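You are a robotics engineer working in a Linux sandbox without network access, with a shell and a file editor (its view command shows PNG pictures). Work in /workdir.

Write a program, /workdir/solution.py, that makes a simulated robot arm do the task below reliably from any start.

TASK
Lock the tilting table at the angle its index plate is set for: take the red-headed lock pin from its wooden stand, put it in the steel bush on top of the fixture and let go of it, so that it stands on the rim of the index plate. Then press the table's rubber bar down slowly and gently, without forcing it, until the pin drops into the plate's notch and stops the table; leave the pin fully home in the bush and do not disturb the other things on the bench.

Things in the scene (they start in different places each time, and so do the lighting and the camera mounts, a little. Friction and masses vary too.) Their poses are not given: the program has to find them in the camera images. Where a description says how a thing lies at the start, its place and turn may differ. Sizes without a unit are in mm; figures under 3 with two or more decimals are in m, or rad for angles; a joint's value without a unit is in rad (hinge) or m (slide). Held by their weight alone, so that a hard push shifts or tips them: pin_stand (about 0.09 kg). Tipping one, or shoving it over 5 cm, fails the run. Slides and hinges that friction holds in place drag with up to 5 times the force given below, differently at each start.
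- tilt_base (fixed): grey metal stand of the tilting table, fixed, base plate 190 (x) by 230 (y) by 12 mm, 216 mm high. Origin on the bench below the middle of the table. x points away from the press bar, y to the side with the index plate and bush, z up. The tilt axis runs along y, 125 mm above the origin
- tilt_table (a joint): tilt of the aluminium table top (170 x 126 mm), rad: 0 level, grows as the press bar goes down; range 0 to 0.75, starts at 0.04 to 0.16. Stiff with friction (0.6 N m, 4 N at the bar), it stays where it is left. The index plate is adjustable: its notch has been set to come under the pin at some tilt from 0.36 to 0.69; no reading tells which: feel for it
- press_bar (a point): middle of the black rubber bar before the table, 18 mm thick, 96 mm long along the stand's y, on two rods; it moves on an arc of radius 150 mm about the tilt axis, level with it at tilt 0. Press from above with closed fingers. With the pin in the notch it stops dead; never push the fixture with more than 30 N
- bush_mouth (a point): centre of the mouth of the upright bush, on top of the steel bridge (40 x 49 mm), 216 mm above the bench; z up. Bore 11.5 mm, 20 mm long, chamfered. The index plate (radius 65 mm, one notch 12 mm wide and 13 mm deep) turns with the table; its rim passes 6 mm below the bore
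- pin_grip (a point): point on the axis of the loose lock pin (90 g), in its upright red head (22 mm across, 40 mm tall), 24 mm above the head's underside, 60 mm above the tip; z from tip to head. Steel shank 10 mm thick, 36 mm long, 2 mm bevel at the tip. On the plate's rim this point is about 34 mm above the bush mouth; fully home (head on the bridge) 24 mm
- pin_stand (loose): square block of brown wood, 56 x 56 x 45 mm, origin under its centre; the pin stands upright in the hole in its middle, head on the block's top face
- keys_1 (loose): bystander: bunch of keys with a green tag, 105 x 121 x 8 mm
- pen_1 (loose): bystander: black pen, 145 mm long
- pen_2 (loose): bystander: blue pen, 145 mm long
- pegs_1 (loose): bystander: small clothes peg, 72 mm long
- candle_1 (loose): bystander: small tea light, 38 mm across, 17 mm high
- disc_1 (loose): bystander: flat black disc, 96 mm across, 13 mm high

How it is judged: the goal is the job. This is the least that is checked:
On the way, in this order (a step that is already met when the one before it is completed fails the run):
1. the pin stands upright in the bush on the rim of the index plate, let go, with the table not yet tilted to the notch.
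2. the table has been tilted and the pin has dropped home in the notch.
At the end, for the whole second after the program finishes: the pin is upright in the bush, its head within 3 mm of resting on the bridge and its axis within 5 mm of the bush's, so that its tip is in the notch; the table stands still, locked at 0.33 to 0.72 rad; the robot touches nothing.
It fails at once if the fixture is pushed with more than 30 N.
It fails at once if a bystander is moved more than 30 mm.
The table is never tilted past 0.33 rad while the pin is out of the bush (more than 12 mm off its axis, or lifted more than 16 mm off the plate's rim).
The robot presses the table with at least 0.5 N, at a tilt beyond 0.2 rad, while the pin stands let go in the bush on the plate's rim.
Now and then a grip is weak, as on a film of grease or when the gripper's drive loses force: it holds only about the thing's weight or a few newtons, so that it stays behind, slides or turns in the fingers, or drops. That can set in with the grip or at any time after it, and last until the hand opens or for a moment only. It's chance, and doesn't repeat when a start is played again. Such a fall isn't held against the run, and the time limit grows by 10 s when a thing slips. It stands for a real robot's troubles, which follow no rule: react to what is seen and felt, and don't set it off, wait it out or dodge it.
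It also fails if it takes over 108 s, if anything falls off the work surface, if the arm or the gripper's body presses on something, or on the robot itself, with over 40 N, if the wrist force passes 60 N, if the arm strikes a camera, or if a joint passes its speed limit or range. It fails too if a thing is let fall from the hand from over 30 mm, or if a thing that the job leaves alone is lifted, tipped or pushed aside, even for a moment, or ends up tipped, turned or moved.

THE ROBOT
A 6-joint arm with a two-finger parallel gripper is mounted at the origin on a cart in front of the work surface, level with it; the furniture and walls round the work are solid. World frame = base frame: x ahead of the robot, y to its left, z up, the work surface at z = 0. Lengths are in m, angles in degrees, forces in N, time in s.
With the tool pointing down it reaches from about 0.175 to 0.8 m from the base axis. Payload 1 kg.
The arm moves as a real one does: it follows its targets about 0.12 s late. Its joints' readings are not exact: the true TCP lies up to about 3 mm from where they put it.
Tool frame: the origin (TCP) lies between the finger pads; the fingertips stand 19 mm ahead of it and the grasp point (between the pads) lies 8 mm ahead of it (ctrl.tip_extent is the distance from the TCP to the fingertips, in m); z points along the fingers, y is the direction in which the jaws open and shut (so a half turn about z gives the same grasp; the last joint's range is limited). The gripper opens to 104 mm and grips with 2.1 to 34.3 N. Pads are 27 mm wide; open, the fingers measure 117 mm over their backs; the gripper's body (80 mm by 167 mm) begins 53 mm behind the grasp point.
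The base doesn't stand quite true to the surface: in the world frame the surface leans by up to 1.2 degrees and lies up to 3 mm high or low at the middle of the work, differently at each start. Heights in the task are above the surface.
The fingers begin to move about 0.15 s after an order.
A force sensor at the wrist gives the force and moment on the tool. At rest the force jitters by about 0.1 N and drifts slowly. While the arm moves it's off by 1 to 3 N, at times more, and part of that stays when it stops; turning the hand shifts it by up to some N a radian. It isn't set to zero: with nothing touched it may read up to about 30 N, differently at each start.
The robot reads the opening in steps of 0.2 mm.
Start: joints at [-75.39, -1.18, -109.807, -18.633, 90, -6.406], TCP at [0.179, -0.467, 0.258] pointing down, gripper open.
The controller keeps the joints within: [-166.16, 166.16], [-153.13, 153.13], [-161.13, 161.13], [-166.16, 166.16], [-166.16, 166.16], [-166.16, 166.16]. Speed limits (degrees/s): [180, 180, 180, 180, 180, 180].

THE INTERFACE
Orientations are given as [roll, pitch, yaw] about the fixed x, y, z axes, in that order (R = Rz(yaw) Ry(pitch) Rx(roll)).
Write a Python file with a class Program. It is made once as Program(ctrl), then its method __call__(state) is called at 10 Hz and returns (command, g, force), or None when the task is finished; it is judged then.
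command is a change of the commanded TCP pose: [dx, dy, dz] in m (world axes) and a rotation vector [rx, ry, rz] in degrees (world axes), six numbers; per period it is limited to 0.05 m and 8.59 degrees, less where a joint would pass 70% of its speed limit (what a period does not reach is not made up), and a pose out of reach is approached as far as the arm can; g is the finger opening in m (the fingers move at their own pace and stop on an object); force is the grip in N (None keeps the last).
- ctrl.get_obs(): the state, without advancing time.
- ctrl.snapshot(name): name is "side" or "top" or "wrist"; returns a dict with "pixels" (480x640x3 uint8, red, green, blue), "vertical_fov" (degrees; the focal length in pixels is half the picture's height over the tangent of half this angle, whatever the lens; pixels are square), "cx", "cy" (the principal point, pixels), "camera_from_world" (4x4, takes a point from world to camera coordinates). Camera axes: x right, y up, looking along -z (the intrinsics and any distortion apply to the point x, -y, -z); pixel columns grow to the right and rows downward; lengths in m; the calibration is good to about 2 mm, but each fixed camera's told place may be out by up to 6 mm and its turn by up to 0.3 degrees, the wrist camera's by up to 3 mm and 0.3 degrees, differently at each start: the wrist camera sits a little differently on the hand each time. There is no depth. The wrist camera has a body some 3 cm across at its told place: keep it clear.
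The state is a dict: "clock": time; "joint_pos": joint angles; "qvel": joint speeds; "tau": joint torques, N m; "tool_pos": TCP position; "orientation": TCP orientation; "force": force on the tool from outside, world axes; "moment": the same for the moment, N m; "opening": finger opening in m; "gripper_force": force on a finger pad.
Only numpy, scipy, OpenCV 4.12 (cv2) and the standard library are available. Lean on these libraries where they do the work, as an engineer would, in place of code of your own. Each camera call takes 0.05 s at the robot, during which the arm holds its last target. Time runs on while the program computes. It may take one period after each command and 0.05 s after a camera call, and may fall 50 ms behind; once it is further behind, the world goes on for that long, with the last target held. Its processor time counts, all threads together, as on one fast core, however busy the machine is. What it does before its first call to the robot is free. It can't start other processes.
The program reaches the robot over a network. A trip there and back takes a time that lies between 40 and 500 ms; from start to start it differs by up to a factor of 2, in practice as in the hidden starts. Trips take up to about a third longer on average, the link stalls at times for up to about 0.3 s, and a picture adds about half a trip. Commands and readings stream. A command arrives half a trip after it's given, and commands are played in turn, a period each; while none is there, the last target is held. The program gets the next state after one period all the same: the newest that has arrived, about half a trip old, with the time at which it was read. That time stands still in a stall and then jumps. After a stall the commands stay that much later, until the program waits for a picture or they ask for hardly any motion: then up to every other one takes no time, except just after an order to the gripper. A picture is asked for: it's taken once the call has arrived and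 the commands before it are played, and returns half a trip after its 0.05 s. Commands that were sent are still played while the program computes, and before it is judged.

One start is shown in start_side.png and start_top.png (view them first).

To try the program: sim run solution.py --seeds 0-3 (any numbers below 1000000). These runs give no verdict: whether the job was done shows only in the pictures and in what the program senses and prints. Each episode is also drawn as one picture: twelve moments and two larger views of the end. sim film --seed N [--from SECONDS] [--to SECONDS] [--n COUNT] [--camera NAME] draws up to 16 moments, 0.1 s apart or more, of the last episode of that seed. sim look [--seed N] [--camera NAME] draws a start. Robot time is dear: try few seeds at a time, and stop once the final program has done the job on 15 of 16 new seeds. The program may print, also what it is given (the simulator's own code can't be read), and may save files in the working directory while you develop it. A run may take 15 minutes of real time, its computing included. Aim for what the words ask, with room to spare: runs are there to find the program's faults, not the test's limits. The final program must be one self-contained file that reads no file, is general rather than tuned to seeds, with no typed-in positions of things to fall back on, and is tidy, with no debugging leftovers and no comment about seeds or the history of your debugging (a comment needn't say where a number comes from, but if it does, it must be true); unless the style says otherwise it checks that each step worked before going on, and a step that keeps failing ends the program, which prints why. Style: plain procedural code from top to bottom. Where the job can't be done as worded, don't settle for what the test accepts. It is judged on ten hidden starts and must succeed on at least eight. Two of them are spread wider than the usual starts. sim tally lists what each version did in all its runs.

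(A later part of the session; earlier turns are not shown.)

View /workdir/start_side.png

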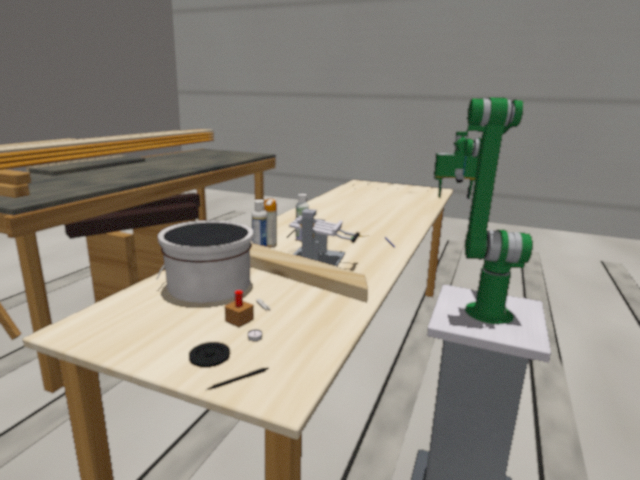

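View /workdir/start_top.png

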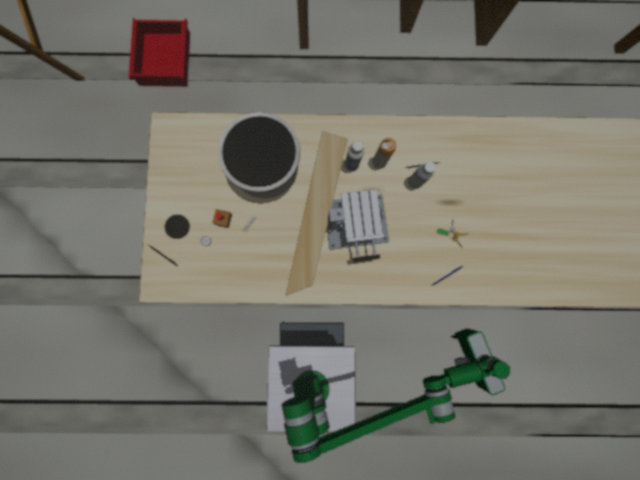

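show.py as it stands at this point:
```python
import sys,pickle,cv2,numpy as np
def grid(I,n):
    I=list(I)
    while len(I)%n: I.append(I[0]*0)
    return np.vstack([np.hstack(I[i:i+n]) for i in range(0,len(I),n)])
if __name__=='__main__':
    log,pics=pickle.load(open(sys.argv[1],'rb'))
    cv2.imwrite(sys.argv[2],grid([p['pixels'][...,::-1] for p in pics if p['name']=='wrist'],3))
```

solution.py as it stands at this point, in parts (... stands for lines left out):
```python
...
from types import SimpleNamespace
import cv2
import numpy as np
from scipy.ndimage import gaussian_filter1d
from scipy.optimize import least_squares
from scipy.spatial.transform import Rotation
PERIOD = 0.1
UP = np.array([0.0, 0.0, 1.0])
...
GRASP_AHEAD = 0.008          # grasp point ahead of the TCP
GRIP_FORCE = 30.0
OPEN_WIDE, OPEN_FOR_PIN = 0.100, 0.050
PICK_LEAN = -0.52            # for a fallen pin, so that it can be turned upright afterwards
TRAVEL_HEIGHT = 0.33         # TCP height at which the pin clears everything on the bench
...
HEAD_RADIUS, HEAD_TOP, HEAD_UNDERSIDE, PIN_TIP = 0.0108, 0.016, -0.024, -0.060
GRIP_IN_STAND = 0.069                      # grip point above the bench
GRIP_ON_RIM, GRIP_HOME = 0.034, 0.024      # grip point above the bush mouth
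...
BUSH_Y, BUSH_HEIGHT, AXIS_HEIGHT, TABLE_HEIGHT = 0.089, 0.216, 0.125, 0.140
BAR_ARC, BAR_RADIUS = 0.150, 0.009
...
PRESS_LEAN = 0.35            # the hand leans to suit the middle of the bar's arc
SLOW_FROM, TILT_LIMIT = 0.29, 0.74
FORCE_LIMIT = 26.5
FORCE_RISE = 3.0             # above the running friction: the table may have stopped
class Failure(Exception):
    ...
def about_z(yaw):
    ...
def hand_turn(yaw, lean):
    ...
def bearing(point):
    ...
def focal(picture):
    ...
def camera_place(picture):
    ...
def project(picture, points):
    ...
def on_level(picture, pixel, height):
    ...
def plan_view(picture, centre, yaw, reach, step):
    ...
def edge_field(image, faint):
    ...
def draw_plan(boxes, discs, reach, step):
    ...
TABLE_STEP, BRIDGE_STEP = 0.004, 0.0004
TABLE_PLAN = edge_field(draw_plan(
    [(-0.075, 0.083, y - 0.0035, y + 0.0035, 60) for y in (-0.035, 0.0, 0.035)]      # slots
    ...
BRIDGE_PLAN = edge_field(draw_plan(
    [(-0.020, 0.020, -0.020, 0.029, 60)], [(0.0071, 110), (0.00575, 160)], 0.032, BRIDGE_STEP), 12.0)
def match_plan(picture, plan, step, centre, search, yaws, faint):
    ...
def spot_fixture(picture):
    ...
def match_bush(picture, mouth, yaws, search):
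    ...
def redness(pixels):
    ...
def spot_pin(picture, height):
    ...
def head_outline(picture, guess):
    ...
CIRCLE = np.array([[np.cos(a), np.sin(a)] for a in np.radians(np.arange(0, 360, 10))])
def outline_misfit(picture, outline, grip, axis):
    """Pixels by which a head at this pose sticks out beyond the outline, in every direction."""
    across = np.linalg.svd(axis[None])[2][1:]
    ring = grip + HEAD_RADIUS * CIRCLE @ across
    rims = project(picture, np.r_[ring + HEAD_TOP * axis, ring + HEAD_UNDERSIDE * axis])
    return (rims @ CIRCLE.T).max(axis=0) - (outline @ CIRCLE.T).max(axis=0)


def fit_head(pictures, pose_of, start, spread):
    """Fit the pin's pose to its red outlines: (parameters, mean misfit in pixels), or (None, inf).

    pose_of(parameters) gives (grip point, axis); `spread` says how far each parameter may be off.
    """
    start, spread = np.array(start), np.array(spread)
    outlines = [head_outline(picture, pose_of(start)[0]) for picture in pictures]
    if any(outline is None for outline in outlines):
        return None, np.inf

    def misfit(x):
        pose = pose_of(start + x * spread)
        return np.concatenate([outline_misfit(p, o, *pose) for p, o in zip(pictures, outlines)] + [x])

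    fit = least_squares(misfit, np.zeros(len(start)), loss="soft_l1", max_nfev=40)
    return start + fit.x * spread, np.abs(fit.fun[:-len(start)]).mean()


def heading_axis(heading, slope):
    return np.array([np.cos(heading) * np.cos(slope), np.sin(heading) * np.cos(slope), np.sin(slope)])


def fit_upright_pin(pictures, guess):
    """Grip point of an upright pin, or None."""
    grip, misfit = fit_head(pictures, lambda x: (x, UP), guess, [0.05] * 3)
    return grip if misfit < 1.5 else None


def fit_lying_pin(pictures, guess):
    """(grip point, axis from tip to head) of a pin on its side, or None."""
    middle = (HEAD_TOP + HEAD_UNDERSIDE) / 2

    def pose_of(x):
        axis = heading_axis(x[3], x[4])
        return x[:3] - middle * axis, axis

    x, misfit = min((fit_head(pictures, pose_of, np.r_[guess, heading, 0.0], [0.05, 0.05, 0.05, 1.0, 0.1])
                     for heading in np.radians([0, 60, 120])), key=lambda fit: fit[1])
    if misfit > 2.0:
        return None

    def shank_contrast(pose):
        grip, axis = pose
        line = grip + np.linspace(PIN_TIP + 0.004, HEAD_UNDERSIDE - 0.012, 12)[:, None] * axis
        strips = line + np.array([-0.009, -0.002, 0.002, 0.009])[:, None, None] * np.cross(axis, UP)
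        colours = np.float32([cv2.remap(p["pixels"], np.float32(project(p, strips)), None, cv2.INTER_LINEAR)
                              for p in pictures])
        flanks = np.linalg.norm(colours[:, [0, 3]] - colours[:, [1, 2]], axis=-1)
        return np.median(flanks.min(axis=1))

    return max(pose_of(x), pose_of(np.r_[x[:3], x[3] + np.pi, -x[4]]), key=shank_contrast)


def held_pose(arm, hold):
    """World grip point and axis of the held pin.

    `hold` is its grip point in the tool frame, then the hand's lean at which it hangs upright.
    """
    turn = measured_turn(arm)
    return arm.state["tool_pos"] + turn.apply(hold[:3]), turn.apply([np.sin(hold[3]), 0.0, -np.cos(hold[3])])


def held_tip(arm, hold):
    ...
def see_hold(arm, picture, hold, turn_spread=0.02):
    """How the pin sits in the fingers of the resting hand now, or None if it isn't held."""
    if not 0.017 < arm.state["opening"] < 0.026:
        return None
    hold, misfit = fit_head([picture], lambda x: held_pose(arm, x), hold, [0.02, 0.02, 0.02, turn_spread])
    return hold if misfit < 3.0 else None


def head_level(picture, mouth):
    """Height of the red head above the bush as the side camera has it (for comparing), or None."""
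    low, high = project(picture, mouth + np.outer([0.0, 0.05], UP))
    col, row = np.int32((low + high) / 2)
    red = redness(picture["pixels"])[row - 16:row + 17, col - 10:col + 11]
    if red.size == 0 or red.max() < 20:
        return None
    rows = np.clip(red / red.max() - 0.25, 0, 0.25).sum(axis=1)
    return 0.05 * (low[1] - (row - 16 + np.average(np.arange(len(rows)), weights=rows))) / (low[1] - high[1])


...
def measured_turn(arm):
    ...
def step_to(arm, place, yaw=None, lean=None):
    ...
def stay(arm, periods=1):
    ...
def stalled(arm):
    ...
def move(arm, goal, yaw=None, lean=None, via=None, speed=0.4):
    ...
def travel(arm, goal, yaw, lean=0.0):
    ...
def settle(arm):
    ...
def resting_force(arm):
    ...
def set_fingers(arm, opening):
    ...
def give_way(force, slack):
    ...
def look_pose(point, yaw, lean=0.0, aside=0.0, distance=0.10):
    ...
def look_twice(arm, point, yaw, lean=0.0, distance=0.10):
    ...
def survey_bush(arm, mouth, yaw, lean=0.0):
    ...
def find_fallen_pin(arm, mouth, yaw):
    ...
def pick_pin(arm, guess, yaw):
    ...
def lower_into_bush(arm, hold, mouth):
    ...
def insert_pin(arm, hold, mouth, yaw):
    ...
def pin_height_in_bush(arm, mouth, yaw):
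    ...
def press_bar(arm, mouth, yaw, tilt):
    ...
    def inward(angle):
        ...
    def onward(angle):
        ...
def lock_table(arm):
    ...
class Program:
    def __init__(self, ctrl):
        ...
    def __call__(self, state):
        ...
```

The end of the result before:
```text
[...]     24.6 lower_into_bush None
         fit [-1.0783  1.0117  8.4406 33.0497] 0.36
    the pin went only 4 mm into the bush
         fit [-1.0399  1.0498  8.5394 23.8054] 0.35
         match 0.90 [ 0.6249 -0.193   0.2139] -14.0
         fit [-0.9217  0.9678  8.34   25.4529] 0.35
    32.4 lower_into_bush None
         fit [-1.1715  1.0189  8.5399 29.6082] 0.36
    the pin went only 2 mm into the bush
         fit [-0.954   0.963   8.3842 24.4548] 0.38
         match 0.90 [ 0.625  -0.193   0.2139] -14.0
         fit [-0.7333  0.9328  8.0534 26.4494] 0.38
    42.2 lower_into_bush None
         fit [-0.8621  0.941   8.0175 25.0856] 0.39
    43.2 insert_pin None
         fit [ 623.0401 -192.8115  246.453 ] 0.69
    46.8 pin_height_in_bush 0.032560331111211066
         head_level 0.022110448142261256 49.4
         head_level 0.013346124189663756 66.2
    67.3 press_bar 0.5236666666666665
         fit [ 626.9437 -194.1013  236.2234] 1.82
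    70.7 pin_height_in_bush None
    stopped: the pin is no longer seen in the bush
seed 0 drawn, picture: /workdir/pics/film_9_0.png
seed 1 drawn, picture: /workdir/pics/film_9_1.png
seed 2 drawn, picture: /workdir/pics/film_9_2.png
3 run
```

```bash
cd /workdir; cat > cal.py <<'E'
import pickle,cv2,numpy as np,solution as S
from show import grid
from scipy.optimize import least_squares
np.set_printoptions(precision=2,suppress=True,linewidth=200)
I=[]
for tag,g,b in [(8385,[.464,.38,.075],[.677,-.167,.25]),(2416,[.528,.31,.068],[.6,-.049,.25]),(626,[.477,.354,.072],[.625,-.193,.25])]:
    l,P=pickle.load(open(f'd/r_{tag}.pkl','rb'));W=[p for p in P if p['name']=='wrist']
    for pics,gg in [(W[2:4],g),(W[-4:-2],b),(W[-2:],b)]:
        O=[S.head_outline(p,np.array(gg)) for p in pics]
        def f(x):
            S.HEAD_RADIUS=x[3]/1e3;S.HEAD_UNDERSIDE=x[4]/1e3
            return np.concatenate([S.outline_misfit(p,o,x[:3]/1e3,S.UP) for p,o in zip(pics,O)])
        r=least_squares(f,np.r_[np.array(gg)*1e3,10.8,-24],loss='soft_l1');print(tag,r.x,np.abs(r.fun).mean(),r.fun[:36].mean(),r.fun[36:].mean())
        for p,o in zip(pics,O):
            c=o.mean(0).astype(int);v=cv2.resize(p['pixels'][c[1]-50:c[1]+50,c[0]-40:c[0]+40,::-1],None,fx=4,fy=4,interpolation=cv2.INTER_CUBIC)
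            for q in (o-c+[40,50]+.5)*4-.5: cv2.circle(v,tuple(q.round().astype(int)),1,(0,255,255))
            I.append(v)
cv2.imwrite('a.png',grid(I,6))
l,P=pickle.load(open(f'd/r_8385.pkl','rb'));W=[p for p in P if p['name']=='wrist']
cv2.imwrite('b.png',grid([p['pixels'][...,::-1] for p in W[:12]],3))
for s,p,ph in l:
    if 22<s['clock']<25.5 or 38<s['clock']<43.5: print('%.1f'%s['clock'],s['tool_pos']*1e3,p*1e3,s['force']-l[215][0]['force'])
E
python3 cal.py
```

View /workdir/a.png

View /workdir/b.png

```text
8385 [464.   379.54  76.43  11.02 -19.33] 0.5887974468504562 0.1490517554886549 -0.27299172665026883
8385 [ 677.45 -167.33  249.69   11.01  -18.51] 0.5793449244119828 -0.1849690842442859 0.1484466932998997
8385 [ 679.52 -168.12  239.56   11.01   -9.37] 0.9402009872360773 0.41915346924681457 -0.5722348168247138
2416 [528.62 310.19  67.94  10.77 -19.53] 0.4502181743832209 0.023999970726109623 -0.05982895444006061
2416 [601.75 -48.49 247.5   11.01 -15.42] 0.5670682341553888 0.15847888893252776 -0.08445553729194552
2416 [603.12 -48.03 236.2   11.19  -6.34] 1.0633495879951402 0.5122104226959845 -0.41878919828507105
626 [477.53 354.42  71.53  10.98 -20.72] 0.7864116859222867 0.1662453672028136 -0.3736010031836105
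626 [ 623.08 -192.81  245.71   10.97  -21.4 ] 0.6388437479515092 -0.08159183419411137 -0.09193175181047063
626 [ 627.32 -194.12  234.45   11.12   -9.11] 0.9993793979261594 0.5647473893867939 -0.4314134751444442
22.1 [ 678.57 -165.96  293.55] [ 678.47 -165.84  293.2 ] [ 1.68  0.07 -6.39]
22.2 [ 678.58 -165.91  293.54] [ 678.47 -165.84  292.7 ] [ 1.95 -0.02 -6.81]
22.3 [ 678.59 -165.9   293.5 ] [ 678.47 -165.84  292.2 ] [ 1.77  0.3  -6.73]
22.4 [ 678.65 -165.91  293.41] [ 678.47 -165.84  291.7 ] [ 1.64  0.31 -6.73]
22.5 [ 678.93 -166.    293.54] [ 678.47 -165.84  291.2 ] [ 1.93  0.07 -6.6 ]
22.6 [ 678.89 -165.99  292.96] [ 678.47 -165.84  290.7 ] [ 1.38  0.05 -6.51]
22.7 [ 678.71 -165.93  291.89] [ 678.47 -165.84  290.2 ] [ 2.39 -0.1  -6.89]
22.8 [ 678.62 -165.91  291.2 ] [ 678.47 -165.84  289.7 ] [ 2.08  0.2  -7.01]
22.9 [ 678.57 -165.87  290.52] [ 678.47 -165.84  289.2 ] [ 1.8   0.32 -6.4 ]
23.0 [ 678.54 -165.86  289.93] [ 678.47 -165.84  288.7 ] [ 1.6   0.01 -6.45]
23.1 [ 678.52 -165.85  289.39] [ 678.47 -165.84  288.2 ] [ 1.81 -0.38 -6.53]
23.2 [ 678.51 -165.84  288.87] [ 678.47 -165.84  287.7 ] [ 1.69  0.06 -6.74]
23.3 [ 678.5  -165.84  288.39] [ 678.47 -165.84  287.2 ] [ 1.84  0.03 -6.53]
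23.4 [ 678.49 -165.85  287.83] [ 678.47 -165.84  286.7 ] [ 1.79 -0.1  -6.68]
23.5 [ 678.5  -165.84  287.39] [ 678.47 -165.84  286.2 ] [ 1.9   0.28 -6.83]
23.6 [ 678.49 -165.85  286.86] [ 678.47 -165.84  285.7 ] [ 2.28 -0.22 -6.73]
23.7 [ 678.52 -165.86  286.43] [ 678.47 -165.84  285.2 ] [ 1.44 -0.4  -5.93]
23.8 [ 678.63 -165.88  286.36] [ 678.47 -165.84  284.7 ] [ 1.52 -0.16 -5.58]
23.9 [ 678.74 -165.91  286.27] [ 678.47 -165.84  284.2 ] [ 1.28 -0.26 -4.71]
24.0 [ 678.83 -165.95  286.2 ] [ 678.47 -165.84  283.7 ] [ 0.39  0.03 -3.66]
24.1 [ 678.93 -165.97  286.11] [ 678.46 -165.84  283.64] [ 0.61  0.42 -2.58]
24.2 [ 679.02 -166.01  286.02] [ 678.46 -165.84  283.64] [ 0.21  0.28 -1.34]
24.3 [ 679.06 -166.02  285.96] [ 678.44 -165.84  283.7 ] [ 0.22  0.16 -0.39]
24.4 [ 679.08 -166.03  285.93] [ 678.43 -165.84  283.81] [-0.08  0.41 -0.07]
24.5 [ 679.09 -166.04  285.93] [ 678.4  -165.84  283.93] [0. 0. 0.]
24.6 [ 679.09 -166.03  285.93] [ 678.38 -165.84  284.06] [ 0.17  0.34 -0.  ]
24.7 [ 679.09 -166.03  285.93] [ 678.36 -165.84  284.19] [-0.01  0.12 -0.16]
24.8 [ 679.09 -166.03  285.94] [ 678.34 -165.84  284.31] [ 0.08  0.58 -0.08]
24.9 [ 679.08 -166.03  285.93] [ 678.32 -165.84  284.43] [ 0.05  0.16 -0.11]
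25.0 [ 679.08 -166.04  285.94] [ 678.3  -165.84  284.55] [-0.29  0.22  0.08]
25.1 [ 679.06 -166.03  285.92] [ 678.3  -165.84  285.94] [-0.11  0.03  0.03]
25.2 [ 679.04 -166.02  285.91] [ 678.3  -165.84  285.94] [0.12 0.29 0.39]
25.3 [ 678.91 -165.98  285.89] [ 678.3  -165.84  285.94] [0.51 0.05 0.54]
25.4 [ 678.77 -165.93  285.92] [ 678.3  -165.84  285.94] [ 0.95  0.33 -0.45]
38.0 [ 675.64 -165.18  292.92] [ 675.1  -165.18  290.52] [ 1.5   0.16 -6.69]
38.1 [ 675.46 -165.12  291.9 ] [ 675.1  -165.18  290.02] [ 1.53 -0.49 -6.85]
38.2 [ 675.34 -165.09  291.06] [ 675.1  -165.18  289.52] [ 2.24 -0.83 -6.44]
38.3 [ 675.27 -165.07  290.39] [ 675.1  -165.18  289.02] [ 2.71 -0.21 -6.79]
38.4 [ 675.22 -165.06  289.74] [ 675.1  -165.18  288.52] [ 2.49 -0.46 -6.45]
38.5 [ 675.2  -165.05  289.18] [ 675.1  -165.18  288.02] [ 2.3  -0.22 -6.73]
38.6 [ 675.19 -165.04  288.7 ] [ 675.1  -165.18  287.52] [ 1.68  0.12 -7.06]
38.7 [ 675.18 -165.04  288.15] [ 675.1  -165.18  287.02] [ 1.94  0.18 -6.83]
38.8 [ 675.19 -165.04  287.63] [ 675.1  -165.18  286.52] [ 1.9  -0.23 -6.8 ]
38.9 [ 675.18 -165.04  287.16] [ 675.1  -165.18  286.02] [ 2.23  0.08 -7.03]
39.0 [ 675.17 -165.05  286.69] [ 675.1  -165.18  285.52] [ 2.15 -0.08 -6.93]
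39.1 [ 675.17 -165.04  286.2 ] [ 675.1  -165.18  285.02] [ 1.8   0.54 -6.79]
39.2 [ 675.17 -165.05  285.72] [ 675.1  -165.18  284.52] [ 1.48  0.55 -6.93]
39.3 [ 675.18 -165.04  285.21] [ 675.1  -165.18  284.02] [ 1.7   0.42 -6.5 ]
39.4 [ 675.17 -165.18  284.76] [ 675.1  -165.18  283.52] [ 1.94 -0.14 -6.37]
39.5 [ 675.07 -165.38  284.21] [ 675.1  -165.18  283.02] [ 1.86 -0.23 -6.79]
39.6 [ 675.05 -165.37  283.68] [ 675.1  -165.18  282.52] [ 2.26  0.2  -6.33]
39.7 [ 675.06 -165.39  283.15] [ 675.1  -165.18  282.02] [ 2.09 -0.12 -6.55]
39.8 [ 675.11 -165.34  282.74] [ 675.1  -165.18  281.52] [ 2.23 -0.07 -6.51]
39.9 [ 675.14 -165.32  282.27] [ 675.1  -165.18  280.32] [ 2.33 -0.1  -6.71]
40.0 [ 675.13 -165.35  281.77] [ 675.1  -165.18  279.12] [ 1.89 -0.05 -6.72]
40.1 [ 675.13 -165.37  281.06] [ 675.1  -165.18  277.92] [ 1.83 -0.2  -6.88]
40.2 [ 675.12 -165.4   279.92] [ 675.1  -165.18  276.72] [ 1.93 -0.54 -6.62]
40.3 [ 675.1  -165.43  278.71] [ 675.1  -165.18  275.52] [ 2.34 -0.3  -7.06]
40.4 [ 675.11 -165.44  277.52] [ 675.1  -165.18  274.32] [ 1.97 -0.22 -6.36]
40.5 [ 675.12 -165.46  276.34] [ 675.1  -165.18  273.12] [ 2.61 -0.4  -6.13]
40.6 [ 675.12 -165.47  275.16] [ 675.1  -165.18  271.92] [ 2.17 -0.38 -6.07]
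40.7 [ 675.11 -165.5   273.96] [ 675.1  -165.18  270.72] [ 2.04 -0.72 -6.11]
40.8 [ 675.1  -165.57  272.67] [ 675.1  -165.18  269.52] [ 1.83 -0.31 -6.31]
40.9 [ 675.08 -165.62  271.57] [ 675.1  -165.18  268.32] [ 2.07 -0.23 -6.28]
41.0 [ 675.1  -165.64  270.39] [ 675.1  -165.18  267.12] [ 2.14 -0.35 -6.29]
41.1 [ 675.12 -165.64  269.13] [ 675.1  -165.18  265.92] [ 2.5  -0.38 -6.37]
41.2 [ 675.12 -165.66  268.06] [ 675.1  -165.18  264.72] [ 2.83 -0.85 -6.38]
41.3 [ 675.14 -165.68  266.89] [ 675.11 -165.19  264.22] [ 2.99 -0.47 -6.28]
41.4 [ 675.15 -165.68  265.62] [ 675.12 -165.19  263.72] [ 3.09 -0.51 -6.63]
41.5 [ 675.15 -165.7   264.7 ] [ 675.12 -165.19  263.22] [ 3.   -0.55 -5.97]
41.6 [ 675.16 -165.72  264.19] [ 675.13 -165.19  262.72] [ 3.02 -0.32 -6.39]
41.7 [ 675.17 -165.71  263.62] [ 675.14 -165.19  262.22] [ 3.34 -0.45 -6.09]
41.8 [ 675.16 -165.73  263.15] [ 675.15 -165.2   261.72] [ 3.11 -0.9  -6.09]
41.9 [ 675.17 -165.74  262.61] [ 675.17 -165.2   261.22] [ 3.64 -1.17 -5.98]
42.0 [ 675.17 -165.74  262.13] [ 675.2  -165.22  260.72] [ 3.51 -0.99 -6.14]
42.1 [ 675.18 -165.75  261.58] [ 675.22 -165.23  260.22] [ 3.72 -0.94 -6.22]
42.2 [ 675.2  -165.74  261.07] [ 675.25 -165.24  259.72] [ 4.22 -1.   -5.95]
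42.3 [ 675.24 -165.66  260.62] [ 675.29 -165.26  259.22] [ 3.47 -1.7  -5.66]
42.4 [ 675.35 -165.65  260.56] [ 675.32 -165.28  258.72] [ 2.76 -1.34 -4.21]
42.5 [ 675.46 -165.65  260.51] [ 675.33 -165.29  258.64] [ 2.05 -1.17 -3.52]
42.6 [ 675.61 -165.66  260.47] [ 675.33 -165.29  258.59] [ 1.67 -1.18 -2.27]
42.7 [ 675.7  -165.67  260.43] [ 675.33 -165.29  260.47] [ 1.4  -0.88 -1.35]
42.8 [ 675.77 -165.68  260.42] [ 675.33 -165.29  260.47] [ 1.34 -0.69 -0.19]
42.9 [ 675.73 -165.66  260.41] [ 675.33 -165.29  260.47] [ 1.25 -0.67  0.05]
43.0 [ 675.59 -165.63  260.41] [ 675.33 -165.29  260.47] [ 1.74 -0.89 -0.03]
43.4 [ 675.55 -165.61  260.42] [ 675.33 -165.29  260.47] [ 2.18 -1.14 -0.29]
```

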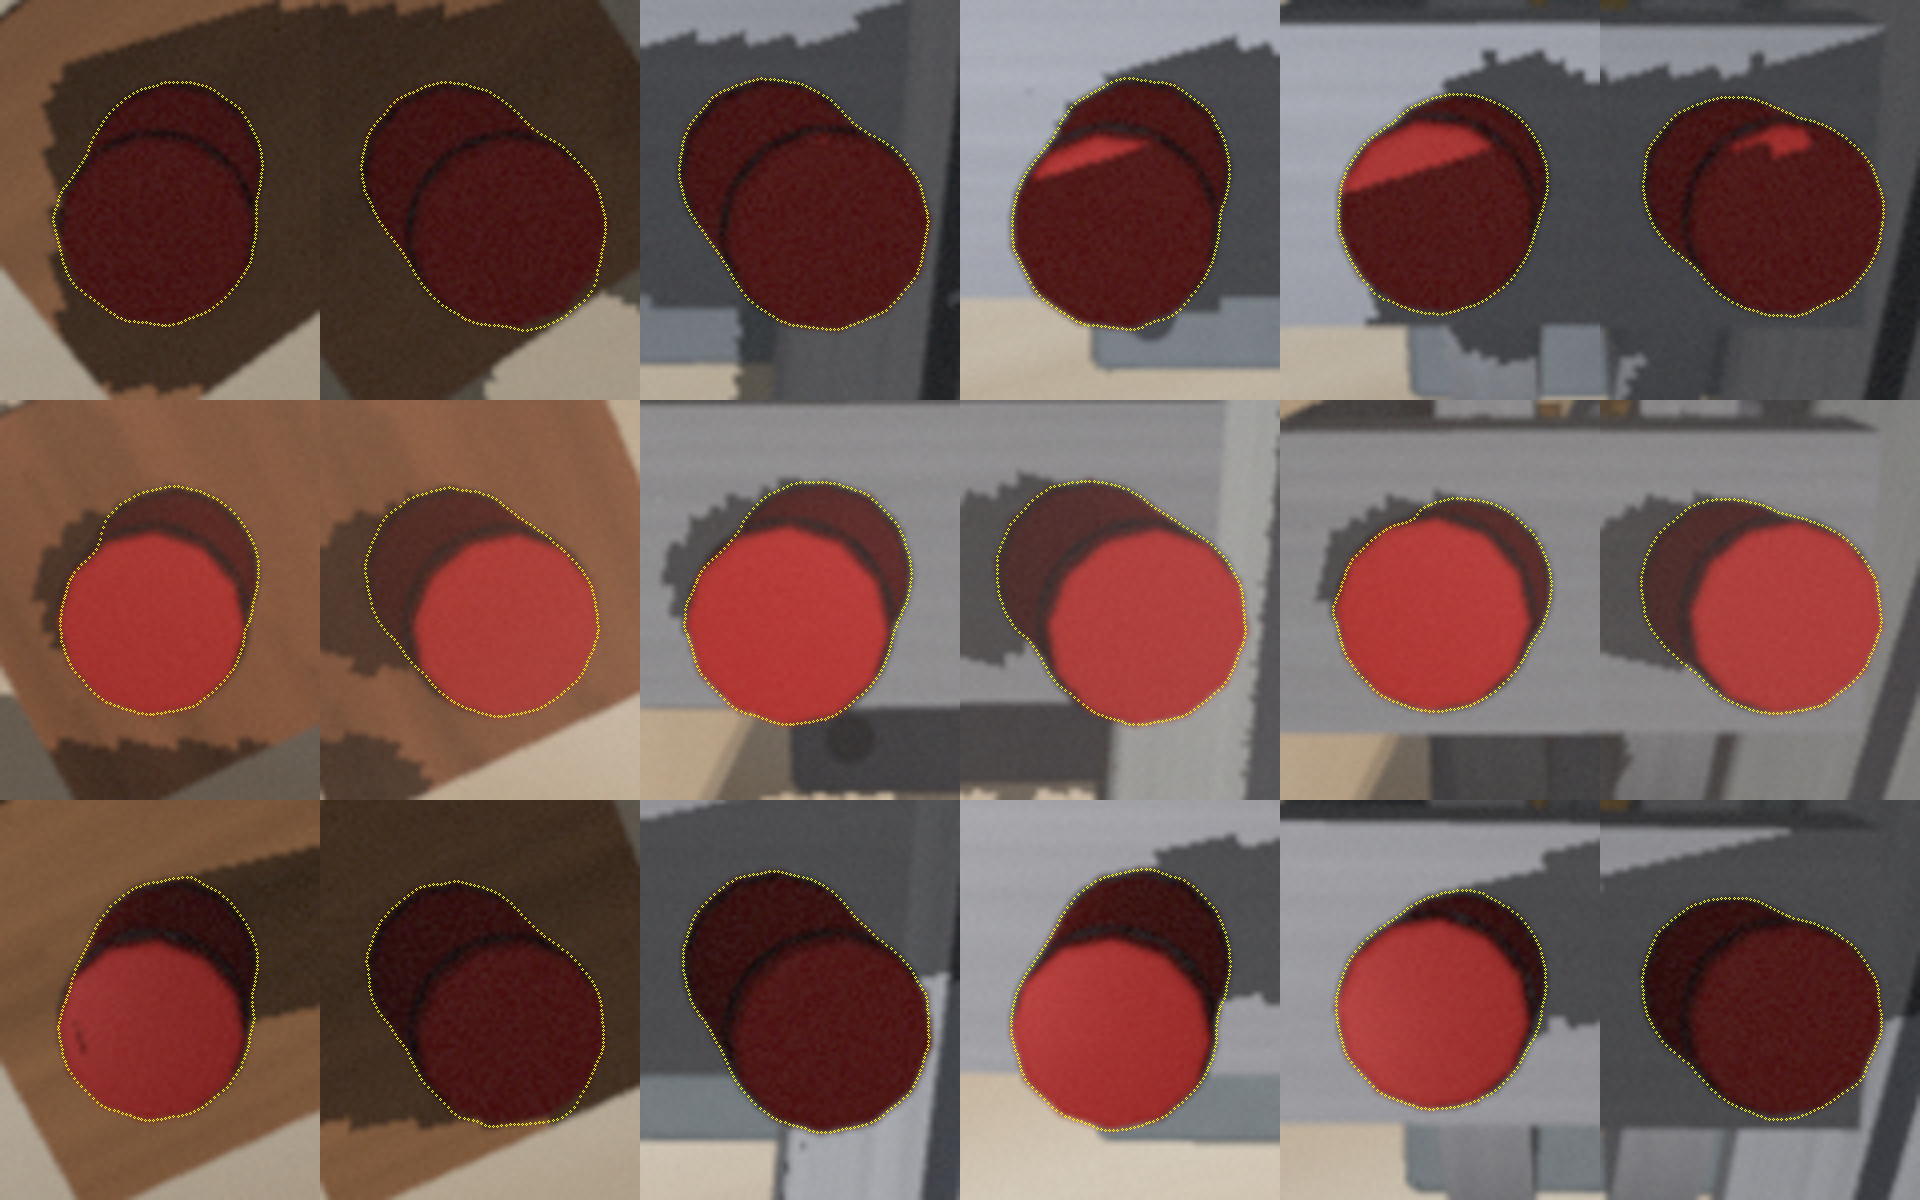

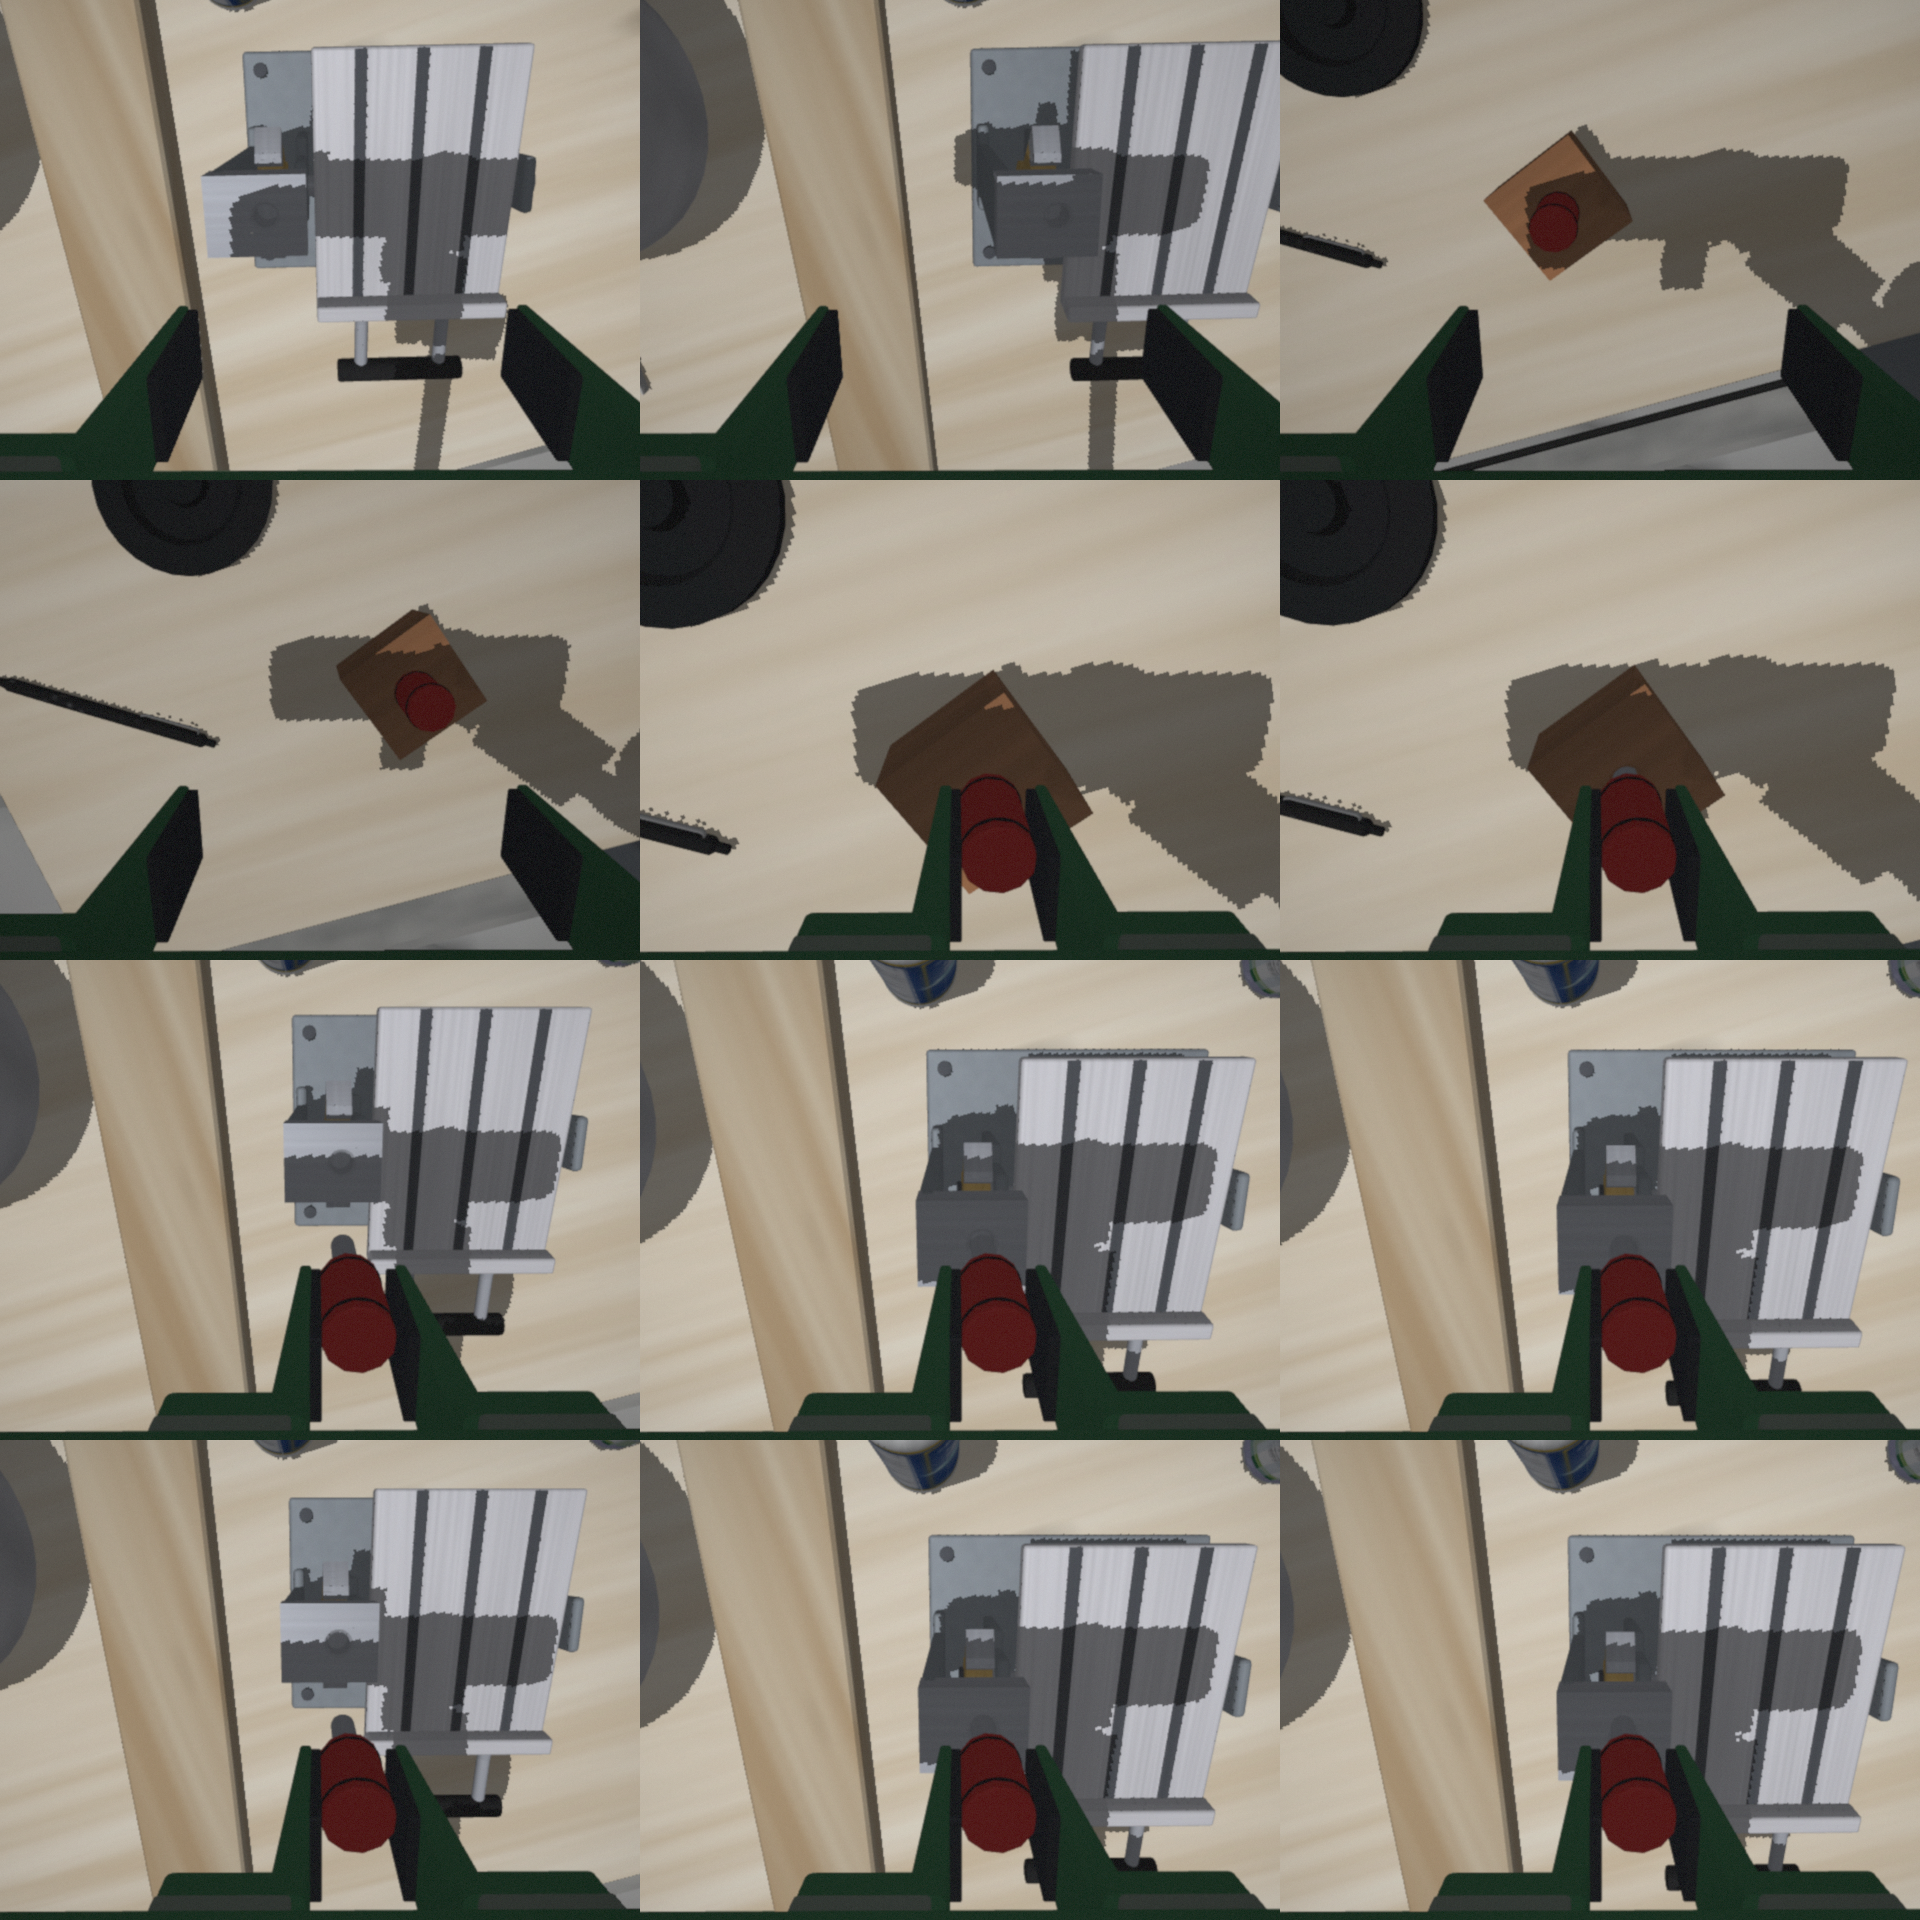

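```bash
cd /workdir; python3 - <<'E'
s=open('solution.py').read()
def rep(a,b,new):
    global s
    i=s.index(a);j=s.index(b,i);s=s[:i]+new+s[j:]
rep('def fit_head','def heading_axis','''def fit_head(pictures, pose_of, start, spread, allowance=0.0):
    """Fit the pin's pose to its red outlines. Returns the pose, the misfit in pixels and its mean size.

    pose_of(pose) gives (grip point, axis); `spread` says how far each number may be from `start`;
    `allowance` is the part of the misfit that is known to come from the head's shape.
    """
    start, spread = np.array(start), np.array(spread)
    outlines = [head_outline(picture, pose_of(start)[0]) for picture in pictures]
    if any(outline is None for outline in outlines):
        return SimpleNamespace(pose=None, misfit=None, error=np.inf)

    def misfit(x):
        pose = pose_of(start + x * spread)
        return np.concatenate([outline_misfit(p, o, *pose) for p, o in zip(pictures, outlines)]) - allowance

    x = least_squares(lambda x: np.r_[misfit(x), x], np.zeros(len(start)), loss="soft_l1", max_nfev=40).x
    return SimpleNamespace(pose=start + x * spread, misfit=misfit(x), error=np.abs(misfit(x)).mean())


''')
rep('def fit_upright_pin','def fit_lying_pin','''def fit_upright_pin(pictures, guess):
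    """Grip point of a pin that stands upright to within a few degrees, or None."""
    fit = fit_head(pictures, lambda x: (x[:3], Rotation.from_rotvec([x[3], x[4], 0.0]).apply(UP)),
                   np.r_[guess, 0.0, 0.0], [0.05, 0.05, 0.05, 0.02, 0.02])
    return fit.pose[:3] if fit.error < 2.0 and np.linalg.norm(fit.pose[3:]) < 0.2 else None


''')
rep('    x, misfit = min((fit_head','    def shank_contrast','''    fit = min((fit_head(pictures, pose_of, np.r_[guess, heading, 0.0], [0.05, 0.05, 0.05, 1.0, 0.1])
               for heading in np.radians([0, 60, 120])), key=lambda fit: fit.error)
    if fit.error > 2.0:
        return None
    x = fit.pose

''')
rep('def held_pose','def head_level','''def held_pin(arm, pose):
    """World grip point and axis of the held pin.

    `pose` is its grip point in the tool frame, then the hand's lean at which it hangs upright.
    """
    turn = measured_turn(arm)
    return arm.state["tool_pos"] + turn.apply(pose[:3]), turn.apply([np.sin(pose[3]), 0.0, -np.cos(pose[3])])


def held_tip(arm, pose):
    grip, axis = held_pin(arm, pose)
    return grip + PIN_TIP * axis


def fingers_on_head(arm):
    return 0.017 < arm.state["opening"] < 0.026


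def learn_hold(arm, picture, grip, axis):
    """The hold on a pin just grasped where it was measured: its pose in the hand and its look, or None."""
    turn = measured_turn(arm).inv()
    along = turn.apply(axis)
    pose = np.r_[turn.apply(grip - arm.state["tool_pos"]), np.arctan2(along[0], -along[2])]
    fit = fit_head([picture], lambda x: held_pin(arm, x), pose, [0.01, 0.01, 0.0002, 0.002])
    return SimpleNamespace(pose=fit.pose, look=fit.misfit) if fingers_on_head(arm) and fit.error < 4.0 else None


def see_hold(arm, picture, hold):
    """How the pin sits in the fingers of the resting hand now, or None if it isn't held."""
    fit = fit_head([picture], lambda x: held_pin(arm, x), hold.pose, [0.02] * 4, hold.look)
    return fit.pose if fingers_on_head(arm) and fit.error < 4.0 else None


''')
open('solution.py','w').write(s)
E
cat > cal2.py <<'E'
import pickle,cv2,numpy as np,solution as S
from types import SimpleNamespace as N
np.set_printoptions(precision=2,suppress=True,linewidth=200)
for tag,g,m in [(8385,[.464,.38,.075],[.6774,-.1672,.2186]),(2416,[.528,.31,.068],[.6,-.0487,.2163]),(626,[.477,.354,.072],[.6249,-.193,.2139])]:
    l,P=pickle.load(open(f'd/r_{tag}.pkl','rb'));W=[p for p in P if p['name']=='wrist'];m=np.array(m)
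    grip=S.fit_upright_pin(W[2:4],np.array(g));h=S.learn_hold(N(state=W[4]['st']),W[4],grip,S.UP);print(tag,grip*1e3,h.pose*1e3,np.abs(h.look).mean(),W[4]['st']['opening'])
    for p in W[5:-4]:
        a=N(state=p['st']);x=S.see_hold(a,p,h);print('  ',x*1e3,(S.held_tip(a,x)-m)*1e3)
    for pics in (W[-4:-2],W[-2:]):
        f=S.fit_head(pics,lambda x:(x[:3],S.Rotation.from_rotvec([x[3],x[4],0]).apply(S.UP)),np.r_[m+[0,0,.034],0,0],[.05]*3+[.02]*2);print(' bush',(f.pose-np.r_[m,0,0])*1e3,f.error)
E
python3 cal2.py
```

```text
8385 [463.96 379.53  77.92] [-1.5   1.6   9.75  3.28] 0.6831668701945478 0.02132
   [-1.61  1.52  9.75  3.87] [-215.19  544.45 -185.13]
   [-1.63  2.05  9.93  3.1 ] [-27.3    8.27  41.55]
   [-1.54  1.5   9.79  4.14] [ 1.09 -1.31  5.3 ]
   [-1.69  1.55  9.79  9.55] [ 1.38 -0.37 -2.5 ]
   [-1.72  1.56 10.03  3.72] [-28.16   7.11  41.05]
   [-1.4   1.42  9.6   5.51] [ 4.31 -1.3   5.24]
   [-1.96  1.59 10.23  6.38] [ 4.07 -1.44 -2.54]
   [-1.64  1.53  9.88  3.48] [-28.     7.04  41.07]
   [-1.4   1.39  9.56  5.72] [-1.44  0.44  5.35]
   [-1.67  1.5   9.82  3.61] [ -1.18  -0.27 -28.03]
 bush [-0.09 -0.13 32.34  9.02 13.99] 0.6754823895824119
 bush [ 1.64 -0.78 23.39 26.99 79.51] 0.4619996064958902
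2416 [528.43 310.09  68.34] [-1.63 -1.47  8.62  4.21] 0.6815941268157387 0.02132
   [-1.62 -1.44  8.56  8.44] [ -73.33  357.98 -191.2 ]
   [-1.77 -1.37  9.14  3.35] [-27.75  -6.23  42.69]
   [-1.85 -1.39  8.99  4.76] [1.41 1.58 5.33]
   [-1.95 -1.4   9.02 11.6 ] [ 0.86 -0.81 -5.42]
   [-1.8  -1.46  8.92  5.4 ] [-28.49  -7.8   41.96]
   [-1.6  -1.45  8.67  7.67] [4.54 3.35 5.72]
   [-1.65 -1.67  8.81  6.56] [ 3.99 -0.8   4.71]
   [-1.77 -1.48  8.88  5.68] [3.91 3.2  4.35]
   [-1.93 -1.44  8.74  4.76] [ 4.66 -0.76 -3.13]
   [-1.66 -1.69  8.88  5.29] [-27.76  -8.79  42.91]
   [-1.84 -0.83  8.66  4.95] [-1.74  2.07  4.96]
   [-1.68 -1.62  8.82  5.47] [-1.34 -2.34  5.84]
   [-1.81 -1.56  9.02  3.4 ] [-1.22  0.72  5.54]
   [-1.56 -1.46  8.54  1.51] [ -0.51  -1.08 -28.73]
 bush [  1.48   0.08  32.78 -16.12  38.88] 0.6443340349465345
 bush [  2.54   0.48  23.19 -29.52  95.67] 0.49018242104282767
626 [477.48 354.41  72.52] [-1.18  1.    8.49  1.68] 0.6759299277269195 0.02132
   [-1.5   1.1   9.   -3.69] [-148.59  545.59 -184.77]
   [-1.36  1.56  8.83 -0.62] [-26.19   6.05  42.16]
   [-1.28  0.99  8.74  0.08] [ 1.04 -0.4   5.89]
   [-1.59  1.08  9.11  6.78] [ 0.05 -0.52 -4.83]
   [-1.63  1.12  9.33 -4.  ] [-27.03   5.78  41.41]
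   [-1.41  1.03  8.98 -0.37] [ 3.96 -0.95  5.86]
   [-1.65  1.08  9.16  3.79] [ 3.94 -1.09 -2.93]
   [-1.53  1.03  9.15 -2.87] [-26.82   5.74  41.52]
   [-1.25  1.    8.74  0.11] [-1.75  0.47  5.94]
   [-1.4   1.01  8.73 -1.51] [ -1.14   0.21 -28.43]
 bush [-1.88  0.2  32.48 -2.93 -5.39] 0.6767435721254239
 bush [ 1.98 -1.03 23.35 18.21 82.84] 0.7308870946629974
```

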